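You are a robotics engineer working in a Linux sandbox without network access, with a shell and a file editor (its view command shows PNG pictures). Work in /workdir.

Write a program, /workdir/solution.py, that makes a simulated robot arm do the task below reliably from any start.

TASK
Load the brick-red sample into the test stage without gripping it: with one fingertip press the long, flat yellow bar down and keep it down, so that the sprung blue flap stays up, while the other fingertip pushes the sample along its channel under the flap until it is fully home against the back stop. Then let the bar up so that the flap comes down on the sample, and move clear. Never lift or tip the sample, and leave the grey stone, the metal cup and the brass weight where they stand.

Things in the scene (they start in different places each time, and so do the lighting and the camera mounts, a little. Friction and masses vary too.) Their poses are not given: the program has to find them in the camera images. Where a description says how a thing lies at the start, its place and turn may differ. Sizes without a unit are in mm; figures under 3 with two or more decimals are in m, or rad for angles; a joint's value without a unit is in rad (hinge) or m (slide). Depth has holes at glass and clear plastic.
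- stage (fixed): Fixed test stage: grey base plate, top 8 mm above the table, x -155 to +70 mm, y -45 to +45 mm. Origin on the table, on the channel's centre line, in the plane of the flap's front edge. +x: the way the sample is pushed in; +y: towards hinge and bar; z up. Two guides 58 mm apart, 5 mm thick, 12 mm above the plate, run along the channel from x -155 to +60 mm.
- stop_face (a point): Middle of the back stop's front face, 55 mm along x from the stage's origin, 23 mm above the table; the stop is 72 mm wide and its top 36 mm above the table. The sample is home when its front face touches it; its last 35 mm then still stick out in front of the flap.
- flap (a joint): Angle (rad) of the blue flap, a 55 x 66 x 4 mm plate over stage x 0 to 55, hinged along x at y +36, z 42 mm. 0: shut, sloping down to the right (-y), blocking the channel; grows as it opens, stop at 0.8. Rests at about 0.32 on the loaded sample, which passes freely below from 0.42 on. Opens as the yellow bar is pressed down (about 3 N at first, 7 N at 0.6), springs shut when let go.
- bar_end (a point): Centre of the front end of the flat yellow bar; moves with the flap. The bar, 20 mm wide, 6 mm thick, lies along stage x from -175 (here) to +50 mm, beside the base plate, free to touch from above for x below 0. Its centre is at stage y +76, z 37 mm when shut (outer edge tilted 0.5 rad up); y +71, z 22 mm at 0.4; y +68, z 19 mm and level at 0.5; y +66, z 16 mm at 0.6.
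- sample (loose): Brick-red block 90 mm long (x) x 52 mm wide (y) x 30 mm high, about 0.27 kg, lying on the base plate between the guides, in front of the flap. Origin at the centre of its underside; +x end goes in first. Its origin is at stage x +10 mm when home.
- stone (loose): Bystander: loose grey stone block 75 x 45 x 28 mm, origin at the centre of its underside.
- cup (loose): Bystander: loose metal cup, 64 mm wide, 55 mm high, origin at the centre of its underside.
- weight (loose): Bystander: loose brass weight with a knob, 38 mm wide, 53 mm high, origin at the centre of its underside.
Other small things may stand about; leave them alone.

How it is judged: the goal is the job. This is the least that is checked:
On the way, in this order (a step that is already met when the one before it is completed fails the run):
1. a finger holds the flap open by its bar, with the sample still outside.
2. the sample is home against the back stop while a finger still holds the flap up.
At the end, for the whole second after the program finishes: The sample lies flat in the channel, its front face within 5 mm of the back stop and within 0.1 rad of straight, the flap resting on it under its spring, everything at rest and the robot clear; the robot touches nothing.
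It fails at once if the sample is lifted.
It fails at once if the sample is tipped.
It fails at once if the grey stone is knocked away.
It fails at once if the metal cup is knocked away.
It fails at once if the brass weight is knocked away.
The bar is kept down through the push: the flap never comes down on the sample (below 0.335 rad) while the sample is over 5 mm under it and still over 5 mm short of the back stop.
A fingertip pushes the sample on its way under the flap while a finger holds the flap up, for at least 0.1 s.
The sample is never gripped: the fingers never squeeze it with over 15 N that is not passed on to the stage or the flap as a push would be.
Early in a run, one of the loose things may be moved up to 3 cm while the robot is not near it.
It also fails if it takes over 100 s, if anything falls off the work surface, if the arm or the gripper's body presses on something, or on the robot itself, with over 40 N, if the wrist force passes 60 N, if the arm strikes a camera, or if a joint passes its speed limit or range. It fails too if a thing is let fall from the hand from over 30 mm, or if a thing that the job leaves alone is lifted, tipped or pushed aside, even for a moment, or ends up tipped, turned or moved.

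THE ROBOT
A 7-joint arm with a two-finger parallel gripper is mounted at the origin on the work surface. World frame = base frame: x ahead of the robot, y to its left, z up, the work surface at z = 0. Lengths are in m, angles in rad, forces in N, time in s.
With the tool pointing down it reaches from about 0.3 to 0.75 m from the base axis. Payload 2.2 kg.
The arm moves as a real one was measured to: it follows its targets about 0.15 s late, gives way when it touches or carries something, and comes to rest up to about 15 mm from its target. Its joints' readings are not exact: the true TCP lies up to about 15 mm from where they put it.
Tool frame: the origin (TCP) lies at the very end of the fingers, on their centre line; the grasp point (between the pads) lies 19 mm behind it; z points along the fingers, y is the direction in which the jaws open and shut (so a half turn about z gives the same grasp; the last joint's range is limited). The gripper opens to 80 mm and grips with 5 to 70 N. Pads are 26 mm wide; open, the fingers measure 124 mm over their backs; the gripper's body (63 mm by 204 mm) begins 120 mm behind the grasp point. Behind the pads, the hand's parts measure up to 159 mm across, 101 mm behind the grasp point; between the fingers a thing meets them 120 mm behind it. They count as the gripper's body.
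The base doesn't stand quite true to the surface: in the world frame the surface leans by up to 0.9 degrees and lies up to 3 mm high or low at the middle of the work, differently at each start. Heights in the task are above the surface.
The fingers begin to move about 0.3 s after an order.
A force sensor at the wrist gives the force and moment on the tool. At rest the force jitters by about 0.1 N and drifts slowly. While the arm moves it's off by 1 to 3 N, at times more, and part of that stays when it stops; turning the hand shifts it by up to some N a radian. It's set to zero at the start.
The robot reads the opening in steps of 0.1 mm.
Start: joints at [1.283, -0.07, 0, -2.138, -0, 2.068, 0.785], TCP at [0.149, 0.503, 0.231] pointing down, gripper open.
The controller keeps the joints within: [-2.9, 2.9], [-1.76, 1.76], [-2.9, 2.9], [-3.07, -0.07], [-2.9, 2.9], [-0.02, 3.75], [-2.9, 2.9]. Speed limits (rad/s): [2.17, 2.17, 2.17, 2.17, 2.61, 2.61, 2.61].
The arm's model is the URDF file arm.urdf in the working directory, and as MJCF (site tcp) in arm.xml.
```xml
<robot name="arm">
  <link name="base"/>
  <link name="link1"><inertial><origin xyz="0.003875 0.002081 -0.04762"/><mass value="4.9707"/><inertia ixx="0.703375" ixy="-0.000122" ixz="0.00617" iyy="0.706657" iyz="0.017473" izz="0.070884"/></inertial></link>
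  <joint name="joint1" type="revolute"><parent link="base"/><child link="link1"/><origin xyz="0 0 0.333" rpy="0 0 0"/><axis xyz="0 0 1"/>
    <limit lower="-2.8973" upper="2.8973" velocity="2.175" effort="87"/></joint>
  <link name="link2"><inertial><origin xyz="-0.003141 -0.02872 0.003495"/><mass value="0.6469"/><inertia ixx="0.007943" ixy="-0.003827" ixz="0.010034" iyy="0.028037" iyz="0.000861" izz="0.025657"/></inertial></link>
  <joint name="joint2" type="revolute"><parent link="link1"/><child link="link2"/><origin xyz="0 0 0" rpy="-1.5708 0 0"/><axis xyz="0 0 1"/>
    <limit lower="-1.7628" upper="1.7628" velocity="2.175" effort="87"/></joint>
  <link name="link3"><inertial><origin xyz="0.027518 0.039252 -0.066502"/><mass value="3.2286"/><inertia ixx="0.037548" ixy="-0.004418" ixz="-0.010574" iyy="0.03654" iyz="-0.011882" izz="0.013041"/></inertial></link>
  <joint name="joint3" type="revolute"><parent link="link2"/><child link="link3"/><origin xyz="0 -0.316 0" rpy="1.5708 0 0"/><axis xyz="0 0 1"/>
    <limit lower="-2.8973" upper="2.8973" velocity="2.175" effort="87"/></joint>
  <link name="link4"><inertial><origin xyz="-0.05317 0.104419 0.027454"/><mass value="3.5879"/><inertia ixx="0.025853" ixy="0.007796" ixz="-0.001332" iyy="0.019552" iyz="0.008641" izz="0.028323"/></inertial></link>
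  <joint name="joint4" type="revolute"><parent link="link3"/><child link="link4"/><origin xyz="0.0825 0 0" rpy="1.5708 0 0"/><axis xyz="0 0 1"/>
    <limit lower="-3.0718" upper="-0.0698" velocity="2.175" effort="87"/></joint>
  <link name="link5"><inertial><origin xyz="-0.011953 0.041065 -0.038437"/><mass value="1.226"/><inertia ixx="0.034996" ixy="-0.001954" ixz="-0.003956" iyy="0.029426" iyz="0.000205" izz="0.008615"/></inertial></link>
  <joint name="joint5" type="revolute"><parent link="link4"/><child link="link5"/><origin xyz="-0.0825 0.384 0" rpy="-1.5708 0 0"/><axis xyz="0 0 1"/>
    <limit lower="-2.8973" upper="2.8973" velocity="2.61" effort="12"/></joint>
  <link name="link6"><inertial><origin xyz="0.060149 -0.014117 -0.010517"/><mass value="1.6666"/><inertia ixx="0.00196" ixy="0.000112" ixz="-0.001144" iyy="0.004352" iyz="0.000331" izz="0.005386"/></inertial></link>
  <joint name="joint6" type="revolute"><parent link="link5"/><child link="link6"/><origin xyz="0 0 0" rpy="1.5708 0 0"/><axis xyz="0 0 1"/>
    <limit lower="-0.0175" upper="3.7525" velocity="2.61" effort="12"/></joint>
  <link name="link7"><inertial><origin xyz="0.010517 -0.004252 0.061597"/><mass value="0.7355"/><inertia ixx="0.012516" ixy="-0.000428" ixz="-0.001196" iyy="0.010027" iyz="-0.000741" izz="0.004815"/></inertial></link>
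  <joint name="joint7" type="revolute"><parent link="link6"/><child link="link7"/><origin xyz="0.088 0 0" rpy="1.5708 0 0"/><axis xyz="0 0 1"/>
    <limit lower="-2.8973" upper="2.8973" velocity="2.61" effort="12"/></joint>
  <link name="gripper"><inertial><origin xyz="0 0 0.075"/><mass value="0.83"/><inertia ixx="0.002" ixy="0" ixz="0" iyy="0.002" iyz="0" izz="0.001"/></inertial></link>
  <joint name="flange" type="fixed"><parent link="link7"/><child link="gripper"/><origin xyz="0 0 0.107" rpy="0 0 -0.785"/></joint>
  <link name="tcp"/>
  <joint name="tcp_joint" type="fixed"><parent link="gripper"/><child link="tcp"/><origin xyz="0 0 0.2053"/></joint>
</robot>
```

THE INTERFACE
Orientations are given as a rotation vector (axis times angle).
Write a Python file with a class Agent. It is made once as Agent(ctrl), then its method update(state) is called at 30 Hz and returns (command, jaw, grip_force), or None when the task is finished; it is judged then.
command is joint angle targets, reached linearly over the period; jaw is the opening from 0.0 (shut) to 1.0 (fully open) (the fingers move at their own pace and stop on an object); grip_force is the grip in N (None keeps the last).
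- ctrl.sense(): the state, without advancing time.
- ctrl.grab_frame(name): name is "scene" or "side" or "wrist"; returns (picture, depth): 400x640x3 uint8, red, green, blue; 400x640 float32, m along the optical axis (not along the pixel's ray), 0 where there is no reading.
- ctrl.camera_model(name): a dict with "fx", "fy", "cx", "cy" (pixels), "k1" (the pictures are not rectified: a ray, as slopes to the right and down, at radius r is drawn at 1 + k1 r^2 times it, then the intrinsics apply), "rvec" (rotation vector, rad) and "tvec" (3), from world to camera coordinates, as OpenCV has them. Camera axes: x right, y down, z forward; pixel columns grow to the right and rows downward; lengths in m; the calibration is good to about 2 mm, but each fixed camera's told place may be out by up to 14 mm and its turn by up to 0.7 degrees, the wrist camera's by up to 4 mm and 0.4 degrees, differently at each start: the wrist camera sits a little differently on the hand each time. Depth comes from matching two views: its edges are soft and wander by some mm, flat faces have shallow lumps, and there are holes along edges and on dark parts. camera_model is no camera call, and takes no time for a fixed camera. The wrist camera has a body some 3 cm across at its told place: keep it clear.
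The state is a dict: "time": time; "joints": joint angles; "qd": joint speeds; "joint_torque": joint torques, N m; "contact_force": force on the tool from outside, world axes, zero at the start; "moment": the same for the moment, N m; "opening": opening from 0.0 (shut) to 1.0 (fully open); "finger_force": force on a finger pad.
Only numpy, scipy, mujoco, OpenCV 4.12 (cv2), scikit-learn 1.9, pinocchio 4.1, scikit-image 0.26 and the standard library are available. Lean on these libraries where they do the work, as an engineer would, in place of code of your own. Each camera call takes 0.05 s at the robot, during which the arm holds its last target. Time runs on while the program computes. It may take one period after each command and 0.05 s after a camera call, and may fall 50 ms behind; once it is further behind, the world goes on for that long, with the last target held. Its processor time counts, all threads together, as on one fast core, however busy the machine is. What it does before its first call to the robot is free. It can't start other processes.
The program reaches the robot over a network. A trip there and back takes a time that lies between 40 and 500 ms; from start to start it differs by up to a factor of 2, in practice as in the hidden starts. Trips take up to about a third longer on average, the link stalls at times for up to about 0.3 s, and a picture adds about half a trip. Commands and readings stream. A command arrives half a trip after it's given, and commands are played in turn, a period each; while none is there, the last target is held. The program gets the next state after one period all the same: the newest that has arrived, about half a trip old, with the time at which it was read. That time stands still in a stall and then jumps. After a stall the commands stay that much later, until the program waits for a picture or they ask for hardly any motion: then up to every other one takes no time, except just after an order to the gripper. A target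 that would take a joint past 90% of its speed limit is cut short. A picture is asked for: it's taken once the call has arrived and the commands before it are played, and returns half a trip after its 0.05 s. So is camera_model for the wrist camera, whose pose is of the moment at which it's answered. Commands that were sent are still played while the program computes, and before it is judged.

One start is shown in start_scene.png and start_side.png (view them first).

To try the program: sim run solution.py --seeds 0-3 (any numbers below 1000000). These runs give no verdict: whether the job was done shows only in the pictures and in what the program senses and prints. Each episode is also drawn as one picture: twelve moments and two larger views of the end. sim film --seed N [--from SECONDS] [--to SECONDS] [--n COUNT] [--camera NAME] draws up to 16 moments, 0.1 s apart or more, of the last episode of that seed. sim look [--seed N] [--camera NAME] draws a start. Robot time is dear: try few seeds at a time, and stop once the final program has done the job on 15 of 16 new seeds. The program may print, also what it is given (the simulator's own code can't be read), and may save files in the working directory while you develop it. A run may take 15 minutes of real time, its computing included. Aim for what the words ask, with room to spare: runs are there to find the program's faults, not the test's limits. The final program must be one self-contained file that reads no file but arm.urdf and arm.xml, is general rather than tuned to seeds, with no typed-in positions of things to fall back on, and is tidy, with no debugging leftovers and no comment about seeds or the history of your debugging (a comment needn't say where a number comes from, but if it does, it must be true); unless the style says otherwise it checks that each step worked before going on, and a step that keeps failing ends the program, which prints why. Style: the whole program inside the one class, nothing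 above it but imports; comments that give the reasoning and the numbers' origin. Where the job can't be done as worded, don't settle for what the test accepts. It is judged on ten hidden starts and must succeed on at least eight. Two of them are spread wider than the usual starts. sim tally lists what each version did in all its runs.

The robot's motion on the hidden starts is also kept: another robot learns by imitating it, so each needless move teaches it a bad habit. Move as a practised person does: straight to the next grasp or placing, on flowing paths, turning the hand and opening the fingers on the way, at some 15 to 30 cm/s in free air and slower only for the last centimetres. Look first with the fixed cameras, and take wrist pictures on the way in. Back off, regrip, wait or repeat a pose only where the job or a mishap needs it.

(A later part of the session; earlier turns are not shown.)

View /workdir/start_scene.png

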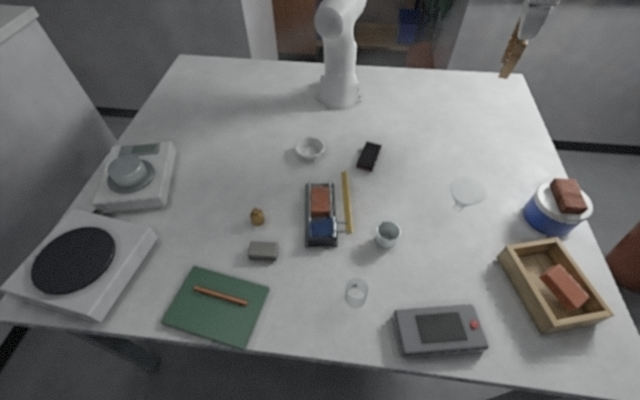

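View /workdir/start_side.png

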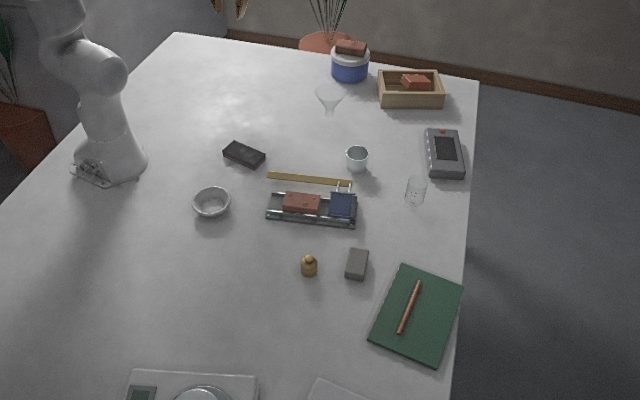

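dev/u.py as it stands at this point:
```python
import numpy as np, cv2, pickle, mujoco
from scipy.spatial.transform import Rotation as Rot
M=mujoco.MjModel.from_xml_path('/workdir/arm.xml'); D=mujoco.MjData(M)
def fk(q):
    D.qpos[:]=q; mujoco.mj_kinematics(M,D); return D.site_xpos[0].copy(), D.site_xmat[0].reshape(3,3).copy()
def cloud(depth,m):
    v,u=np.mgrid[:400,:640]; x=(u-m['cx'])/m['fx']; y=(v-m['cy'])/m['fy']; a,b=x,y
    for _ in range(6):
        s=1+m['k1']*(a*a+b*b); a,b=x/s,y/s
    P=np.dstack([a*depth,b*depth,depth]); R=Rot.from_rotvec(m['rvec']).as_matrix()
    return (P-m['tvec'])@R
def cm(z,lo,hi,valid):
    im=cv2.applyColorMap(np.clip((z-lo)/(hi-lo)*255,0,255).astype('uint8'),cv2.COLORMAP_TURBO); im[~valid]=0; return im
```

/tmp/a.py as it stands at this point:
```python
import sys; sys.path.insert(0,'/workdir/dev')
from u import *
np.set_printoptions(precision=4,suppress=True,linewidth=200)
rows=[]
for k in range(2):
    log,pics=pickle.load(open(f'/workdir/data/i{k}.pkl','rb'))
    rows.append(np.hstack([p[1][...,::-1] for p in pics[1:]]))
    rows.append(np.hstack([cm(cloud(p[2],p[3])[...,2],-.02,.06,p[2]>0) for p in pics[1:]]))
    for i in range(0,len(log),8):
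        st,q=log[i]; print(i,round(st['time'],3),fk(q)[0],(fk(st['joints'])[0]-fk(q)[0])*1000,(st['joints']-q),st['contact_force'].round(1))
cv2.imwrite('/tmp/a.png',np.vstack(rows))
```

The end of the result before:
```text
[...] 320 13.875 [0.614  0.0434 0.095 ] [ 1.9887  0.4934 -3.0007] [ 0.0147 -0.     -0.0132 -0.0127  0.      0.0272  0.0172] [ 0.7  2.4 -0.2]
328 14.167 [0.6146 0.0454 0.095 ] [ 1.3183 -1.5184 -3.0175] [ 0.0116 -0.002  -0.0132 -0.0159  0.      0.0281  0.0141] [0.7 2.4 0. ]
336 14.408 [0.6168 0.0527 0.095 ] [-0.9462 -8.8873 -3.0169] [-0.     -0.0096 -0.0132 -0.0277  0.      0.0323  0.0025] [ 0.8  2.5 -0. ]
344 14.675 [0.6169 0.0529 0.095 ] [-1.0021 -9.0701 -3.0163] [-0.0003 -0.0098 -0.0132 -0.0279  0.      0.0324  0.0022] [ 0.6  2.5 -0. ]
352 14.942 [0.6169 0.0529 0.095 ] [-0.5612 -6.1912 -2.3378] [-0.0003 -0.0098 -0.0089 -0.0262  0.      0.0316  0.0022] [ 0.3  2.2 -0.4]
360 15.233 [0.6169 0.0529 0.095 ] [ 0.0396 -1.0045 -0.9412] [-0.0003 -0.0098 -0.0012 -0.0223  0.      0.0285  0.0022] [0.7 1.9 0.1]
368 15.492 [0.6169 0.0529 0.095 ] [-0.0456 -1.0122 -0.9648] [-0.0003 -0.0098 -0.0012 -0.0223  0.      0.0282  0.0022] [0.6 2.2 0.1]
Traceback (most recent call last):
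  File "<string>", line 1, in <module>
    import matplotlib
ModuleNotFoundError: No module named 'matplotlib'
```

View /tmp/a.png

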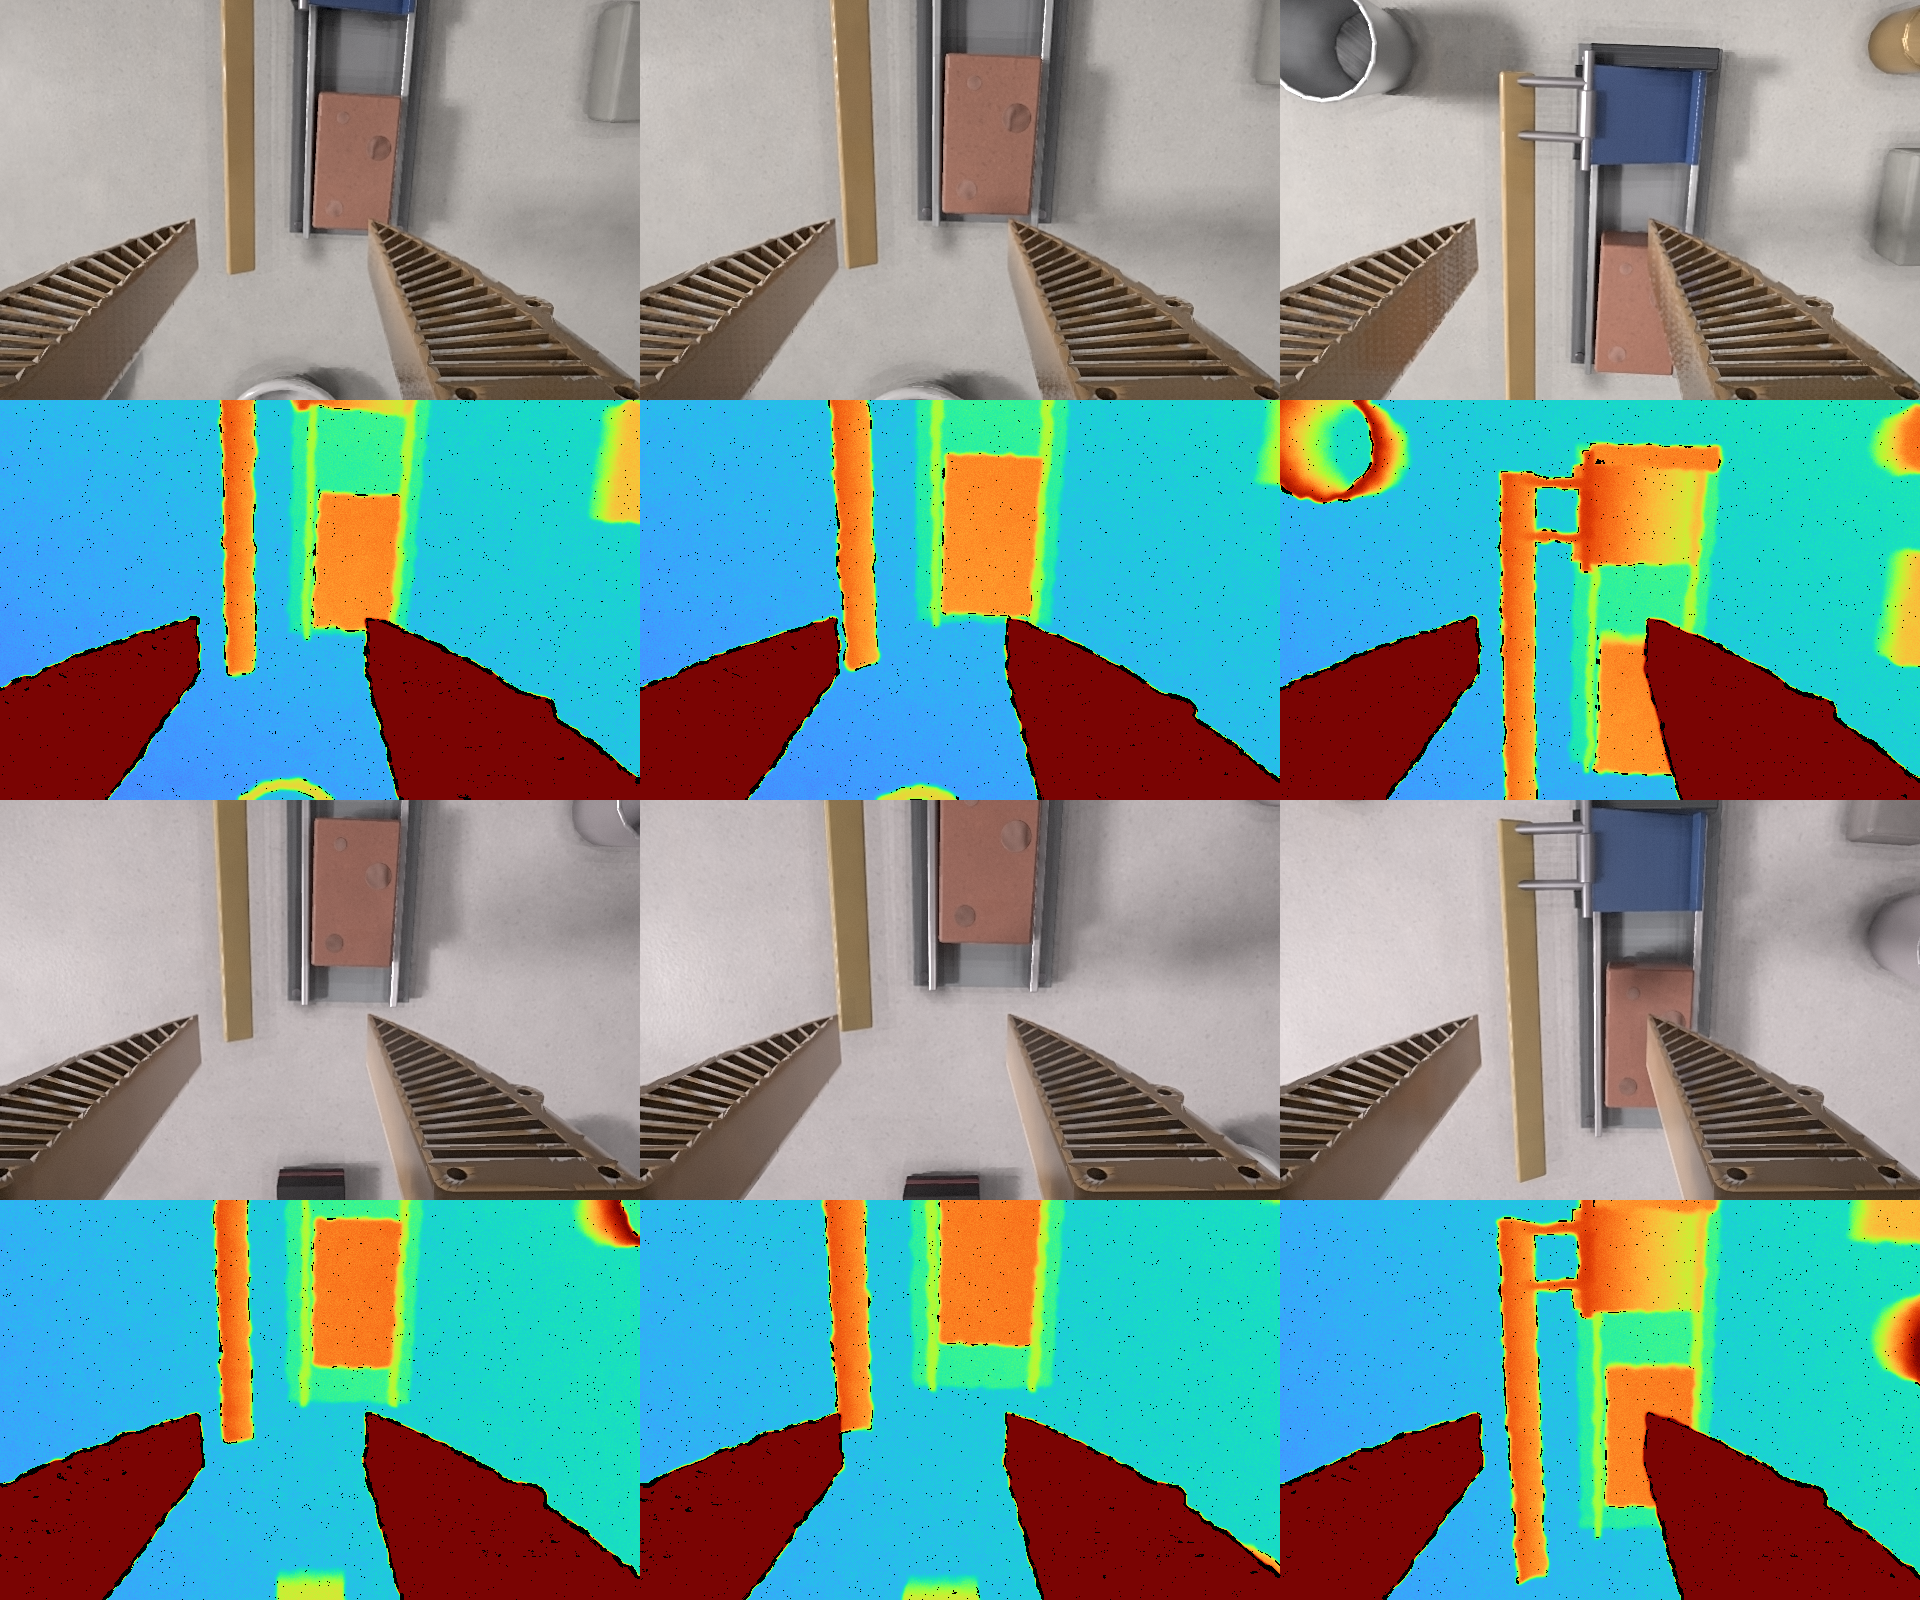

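```bash
cd /workdir; cat >> dev/u.py <<'E'
def jac(q):
    D.qpos[:]=q; mujoco.mj_kinematics(M,D); mujoco.mj_comPos(M,D); J=np.zeros((6,7)); mujoco.mj_jacSite(M,D,J[:3],J[3:],0); return J
def grav(q):
    D.qpos[:]=q; D.qvel[:]=0; mujoco.mj_forward(M,D); return D.qfrc_bias.copy()
def plot(series,fn,w=1500,h=190):
    out=[]; cols=[(200,0,0),(0,150,0),(0,0,220),(0,150,200),(200,0,200),(120,120,0),(0,0,0)]
    for title,t,Y,*lim in series:
        Y=np.asarray(Y).reshape(len(t),-1); t=np.asarray(t); im=np.full((h,w,3),255,'uint8'); lo,hi=lim if lim else (np.nanmin(Y),np.nanmax(Y)+1e-9)
        X=(50+(t-t[0])/(t[-1]-t[0])*(w-60)); f=lambda y:h-15-(np.clip(y,lo,hi)-lo)/(hi-lo)*(h-30)
        for y in np.linspace(lo,hi,5): cv2.line(im,(50,int(f(y))),(w,int(f(y))),(220,)*3); cv2.putText(im,f'{y:.3g}',(0,int(f(y))+4),0,.4,(0,0,0))
        for s in range(int(t[0])+1,int(t[-1])+1):
            x=int(np.interp(s,t,X)); cv2.line(im,(x,0),(x,h),(220,)*3); cv2.putText(im,str(s),(x,h-3),0,.4,(0,0,0))
        for j in range(Y.shape[1]): cv2.polylines(im,[np.c_[X,f(Y[:,j])].astype('int32')],False,cols[j%7],1,cv2.LINE_AA)
        cv2.putText(im,title,(60,12),0,.45,(0,0,0)); out.append(im)
    im=np.vstack(out)
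    if fn: cv2.imwrite(fn,im)
    return im
E
cat > /tmp/a.py <<'E'
import sys; sys.path.insert(0,'/workdir/dev')
from u import *
np.set_printoptions(precision=3,suppress=True,linewidth=200)
Kq=np.diag([40,30,50,25,35,25,10.])
for k in range(2):
    log,pics=pickle.load(open(f'/workdir/data/i{k}.pkl','rb'))
    for i in [2,134,190,278,322,370]:
        st,q=log[i]; qq=st['joints']; J=jac(qq); e=q-qq
        print(i,st['joint_torque']-grav(qq),'| 750',(Kq+J.T@np.diag([750]*3+[15]*3)@J)@e,'| 400',(Kq+J.T@np.diag([400]*3+[15]*3)@J)@e)
    print([ (p[4]['time'],log[p[5]-1][0]['time'],log[min(p[5],len(log)-1)][0]['time']) for p in pics])
    print(np.array([l[0]['time'] for l in log[:40]]))
    t=np.array([l[0]['time'] for l in log]); tau=np.array([l[0]['joint_torque']-grav(l[0]['joints']) for l in log]); qd=np.array([l[0]['qd'] for l in log])
    if k==0: plot([(f'j{j}',t,np.c_[tau[:,j],qd[:,j]*5]) for j in range(7)],'/tmp/a.png')
E
python /tmp/a.py
```

View /tmp/a.png

```text
2 [ 0.414 -0.321  0.432  0.254  0.062  0.078  0.081] | 750 [-0.141  0.002 -0.118 -0.1   -0.044 -0.053  0.011] | 400 [-0.09  -0.009 -0.068 -0.063 -0.021 -0.027  0.011]
134 [-1.146 -0.661  0.42   0.332  0.394  0.898  0.428] | 750 [-0.822 -0.307  0.918  1.02   0.447  1.864  0.33 ] | 400 [-0.915 -0.319  0.822  0.554  0.418  1.487  0.33 ]
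190 [-1.138  0.17   0.666 -0.087  0.227  0.852 -0.062] | 750 [-0.576 -0.556  1.149  1.914  0.257  2.147 -0.085] | 400 [-0.665 -0.376  1.057  1.104  0.233  1.609 -0.085]
278 [ 0.628  0.677  0.539  1.109  0.245 -0.855  0.347] | 750 [ 1.123  0.809  1.012  0.602  0.658 -0.828  0.349] | 400 [ 0.58   0.772  0.426  0.509  0.518 -0.916  0.349]
322 [ 0.678 -1.309  0.568  0.97   0.394 -0.832  0.297] | 750 [ 1.148 -0.708  1.035  0.122  0.672 -1.284  0.347] | 400 [ 0.594 -0.275  0.439  0.101  0.524 -1.125  0.347]
Traceback (most recent call last):
  File "/tmp/a.py", line 8, in <module>
    st,q=log[i]; qq=st['joints']; J=jac(qq); e=q-qq
         ~~~^^^
IndexError: list index out of range
```

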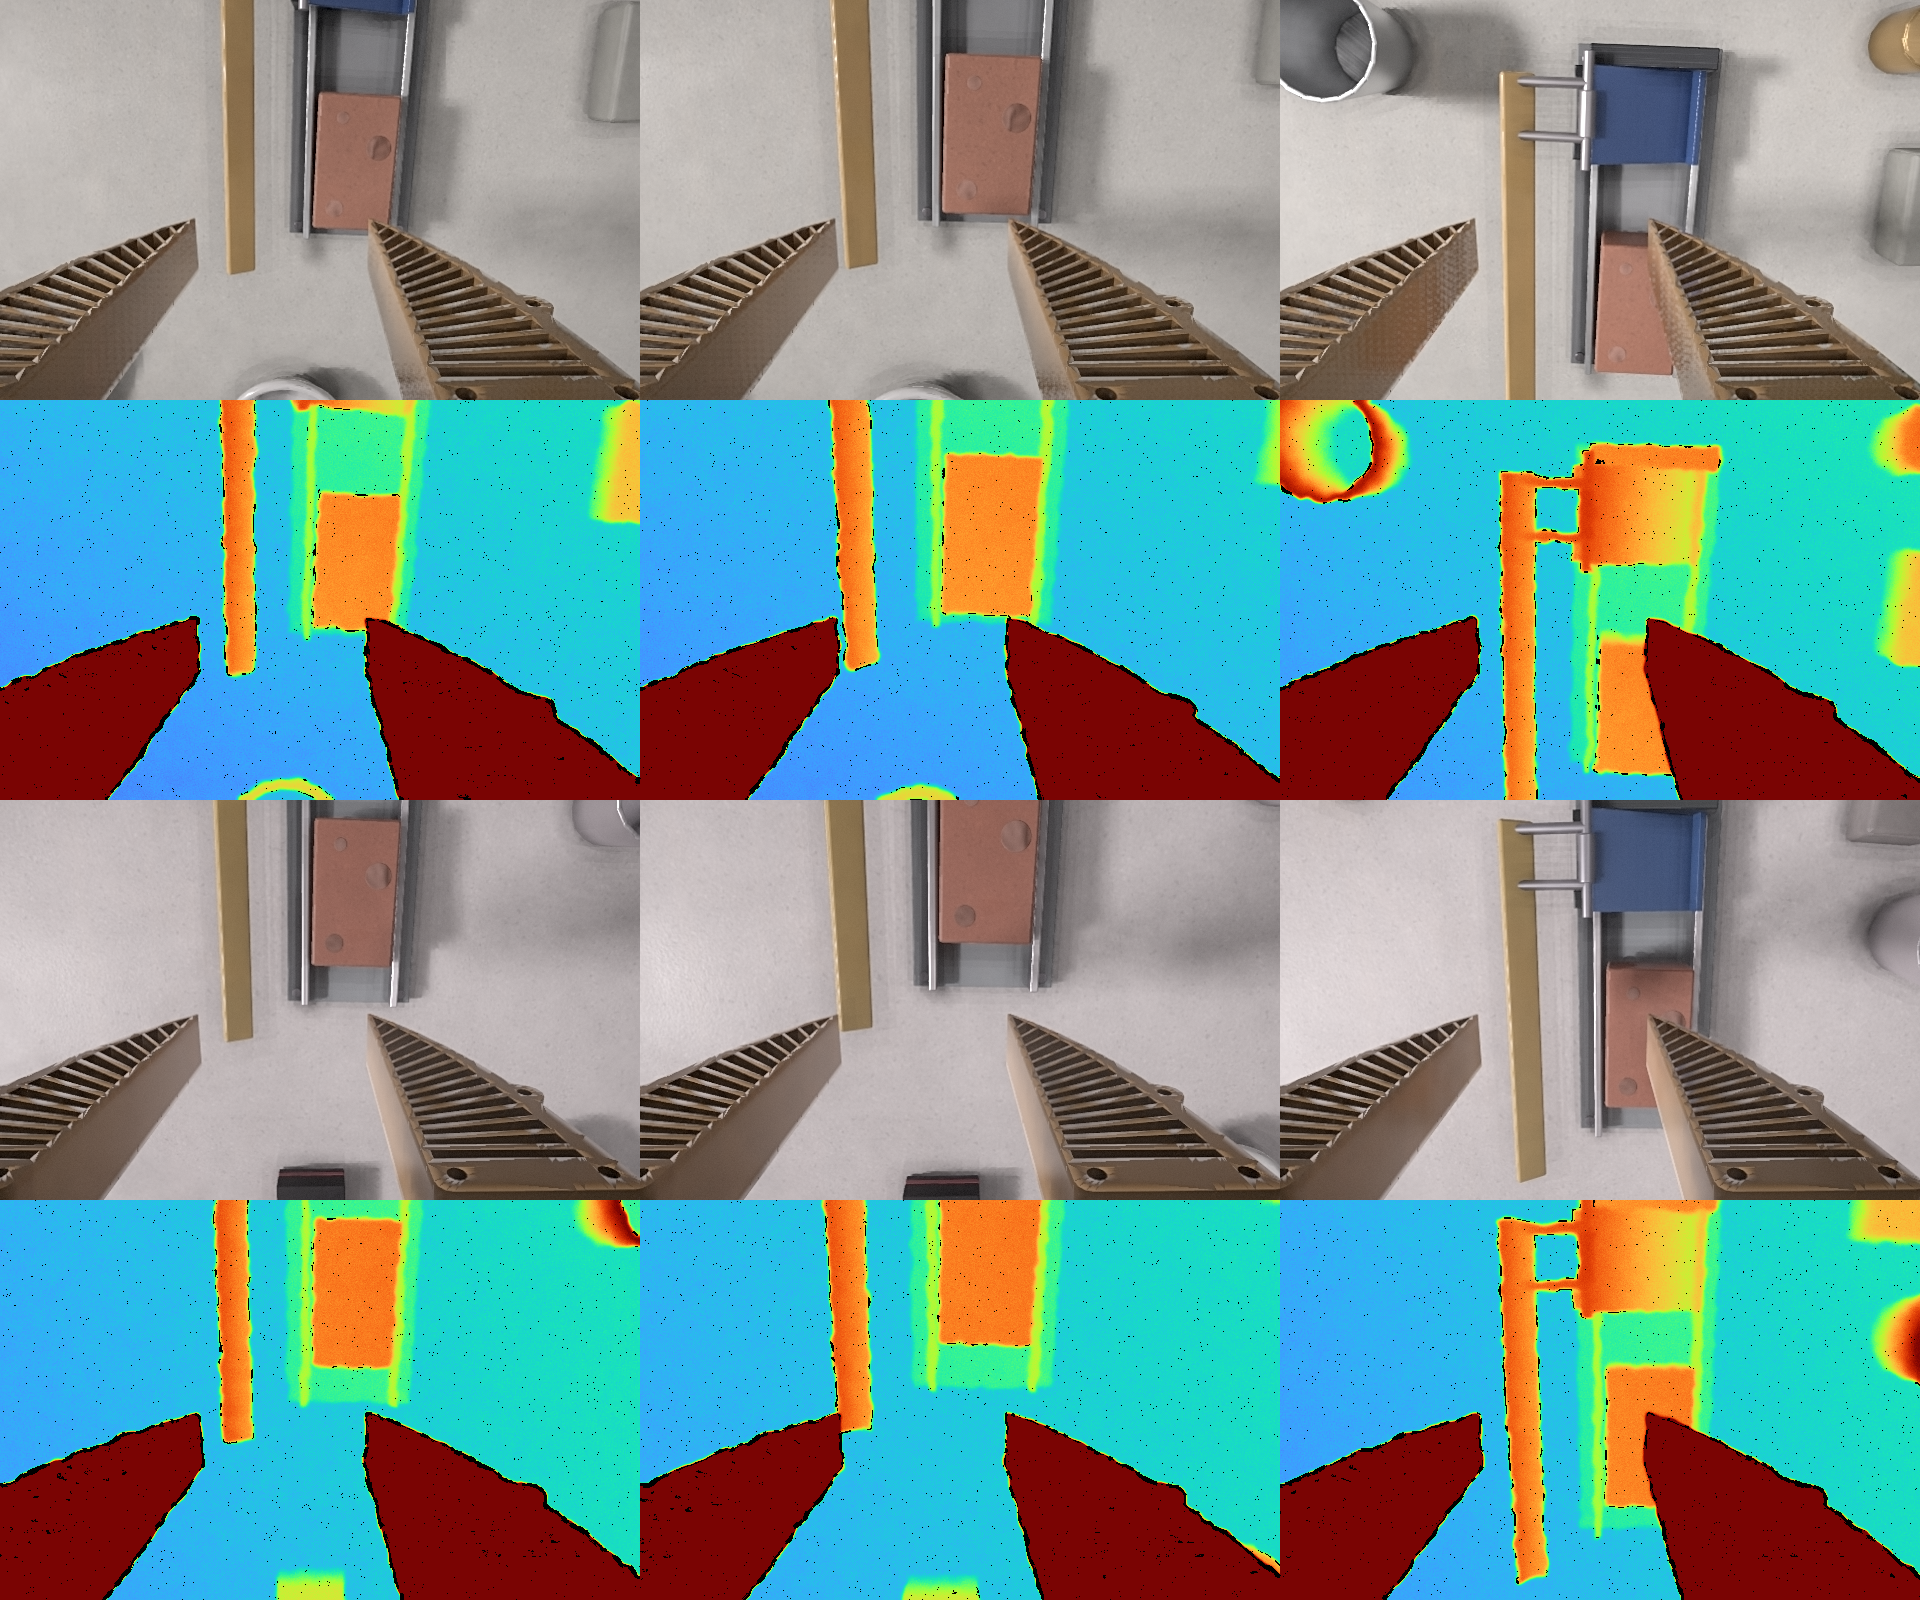

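```bash
cd /workdir; cat > /tmp/a.py <<'E'
import sys; sys.path.insert(0,'/workdir/dev')
from u import *
from scipy.optimize import least_squares
np.set_printoptions(precision=3,suppress=True,linewidth=200)
S=[]
for k in range(2):
    log,pics=pickle.load(open(f'/workdir/data/i{k}.pkl','rb'))
    print([ (p[4]['time'],log[p[5]-1][0]['time'],log[min(p[5],len(log)-1)][0]['time']) for p in pics])
    print(np.array([l[0]['time'] for l in log[:40]]))
    t=np.array([l[0]['time'] for l in log]); tau=np.array([l[0]['joint_torque']-grav(l[0]['joints']) for l in log]); qd=np.array([l[0]['qd'] for l in log])
    if k==0: plot([(f'j{j}',t,np.c_[tau[:,j],qd[:,j]*5],-3,3) for j in range(7)],'/tmp/a.png')
    Q=np.array([l[1] for l in log]); q=np.array([l[0]['joints'] for l in log])
    for i in range(25,len(log)):
        if abs(qd[i]).max()<.01 and abs(Q[i-18]-Q[i]).max()<1e-4 : S.append((jac(q[i]),fk(q[i])[1],Q[i]-q[i],tau[i]))
print(len(S))
def res(x,Kq=None):
    o=[]
    for J,R,e,tau in S:
        J=J.copy(); J[:3]+=np.cross(J[3:].T,-R[:,2]*x[2]).T
        o.append((np.diag(np.array([40,30,50,25,35,25,10.])*x[3])+J.T@np.diag([x[0]]*3+[x[1]]*3)@J)@e-tau)
    return np.ravel(o)
r=least_squares(res,[500,15,.2,1],x_scale=[100,3,.05,.2]); print(r.x,r.fun.reshape(-1,7).std(0),r.fun.reshape(-1,7).mean(0))
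E
python /tmp/a.py
```

View /tmp/a.png

```text
[(0.3667, 14.4, 0.0), (5.175, 4.6167, 4.65), (8.0917, 7.475, 7.525), (14.9417, 14.4, 14.4)]
[0.    0.4   0.433 0.45  0.483 0.517 0.55  0.592 0.625 0.65  0.667 0.7   0.75  0.8   0.833 0.867 0.9   0.933 0.967 0.992 1.025 1.067 1.1   1.125 1.158 1.183 1.217 1.267 1.3   1.333 1.367 1.4   1.433
 1.45  1.483 1.533 1.558 1.592 1.633 1.667]
[(0.5583, 15.4917, 0.0), (5.6417, 4.825, 4.85), (8.9917, 8.1583, 8.1833), (16.3083, 15.4917, 15.4917)]
[0.    0.592 0.6   0.6   0.633 0.667 0.7   0.783 0.833 0.867 0.9   0.925 0.958 0.992 1.008 1.008 1.042 1.075 1.158 1.192 1.233 1.267 1.3   1.325 1.358 1.392 1.433 1.467 1.5   1.517 1.55  1.583 1.617
 1.65  1.683 1.733 1.767 1.8   1.817 1.817]
99
[742.484  16.98    0.22    0.978] [0.124 0.201 0.126 0.161 0.059 0.081 0.057] [ 0.046  0.049 -0.046  0.057  0.018  0.017 -0.012]
```

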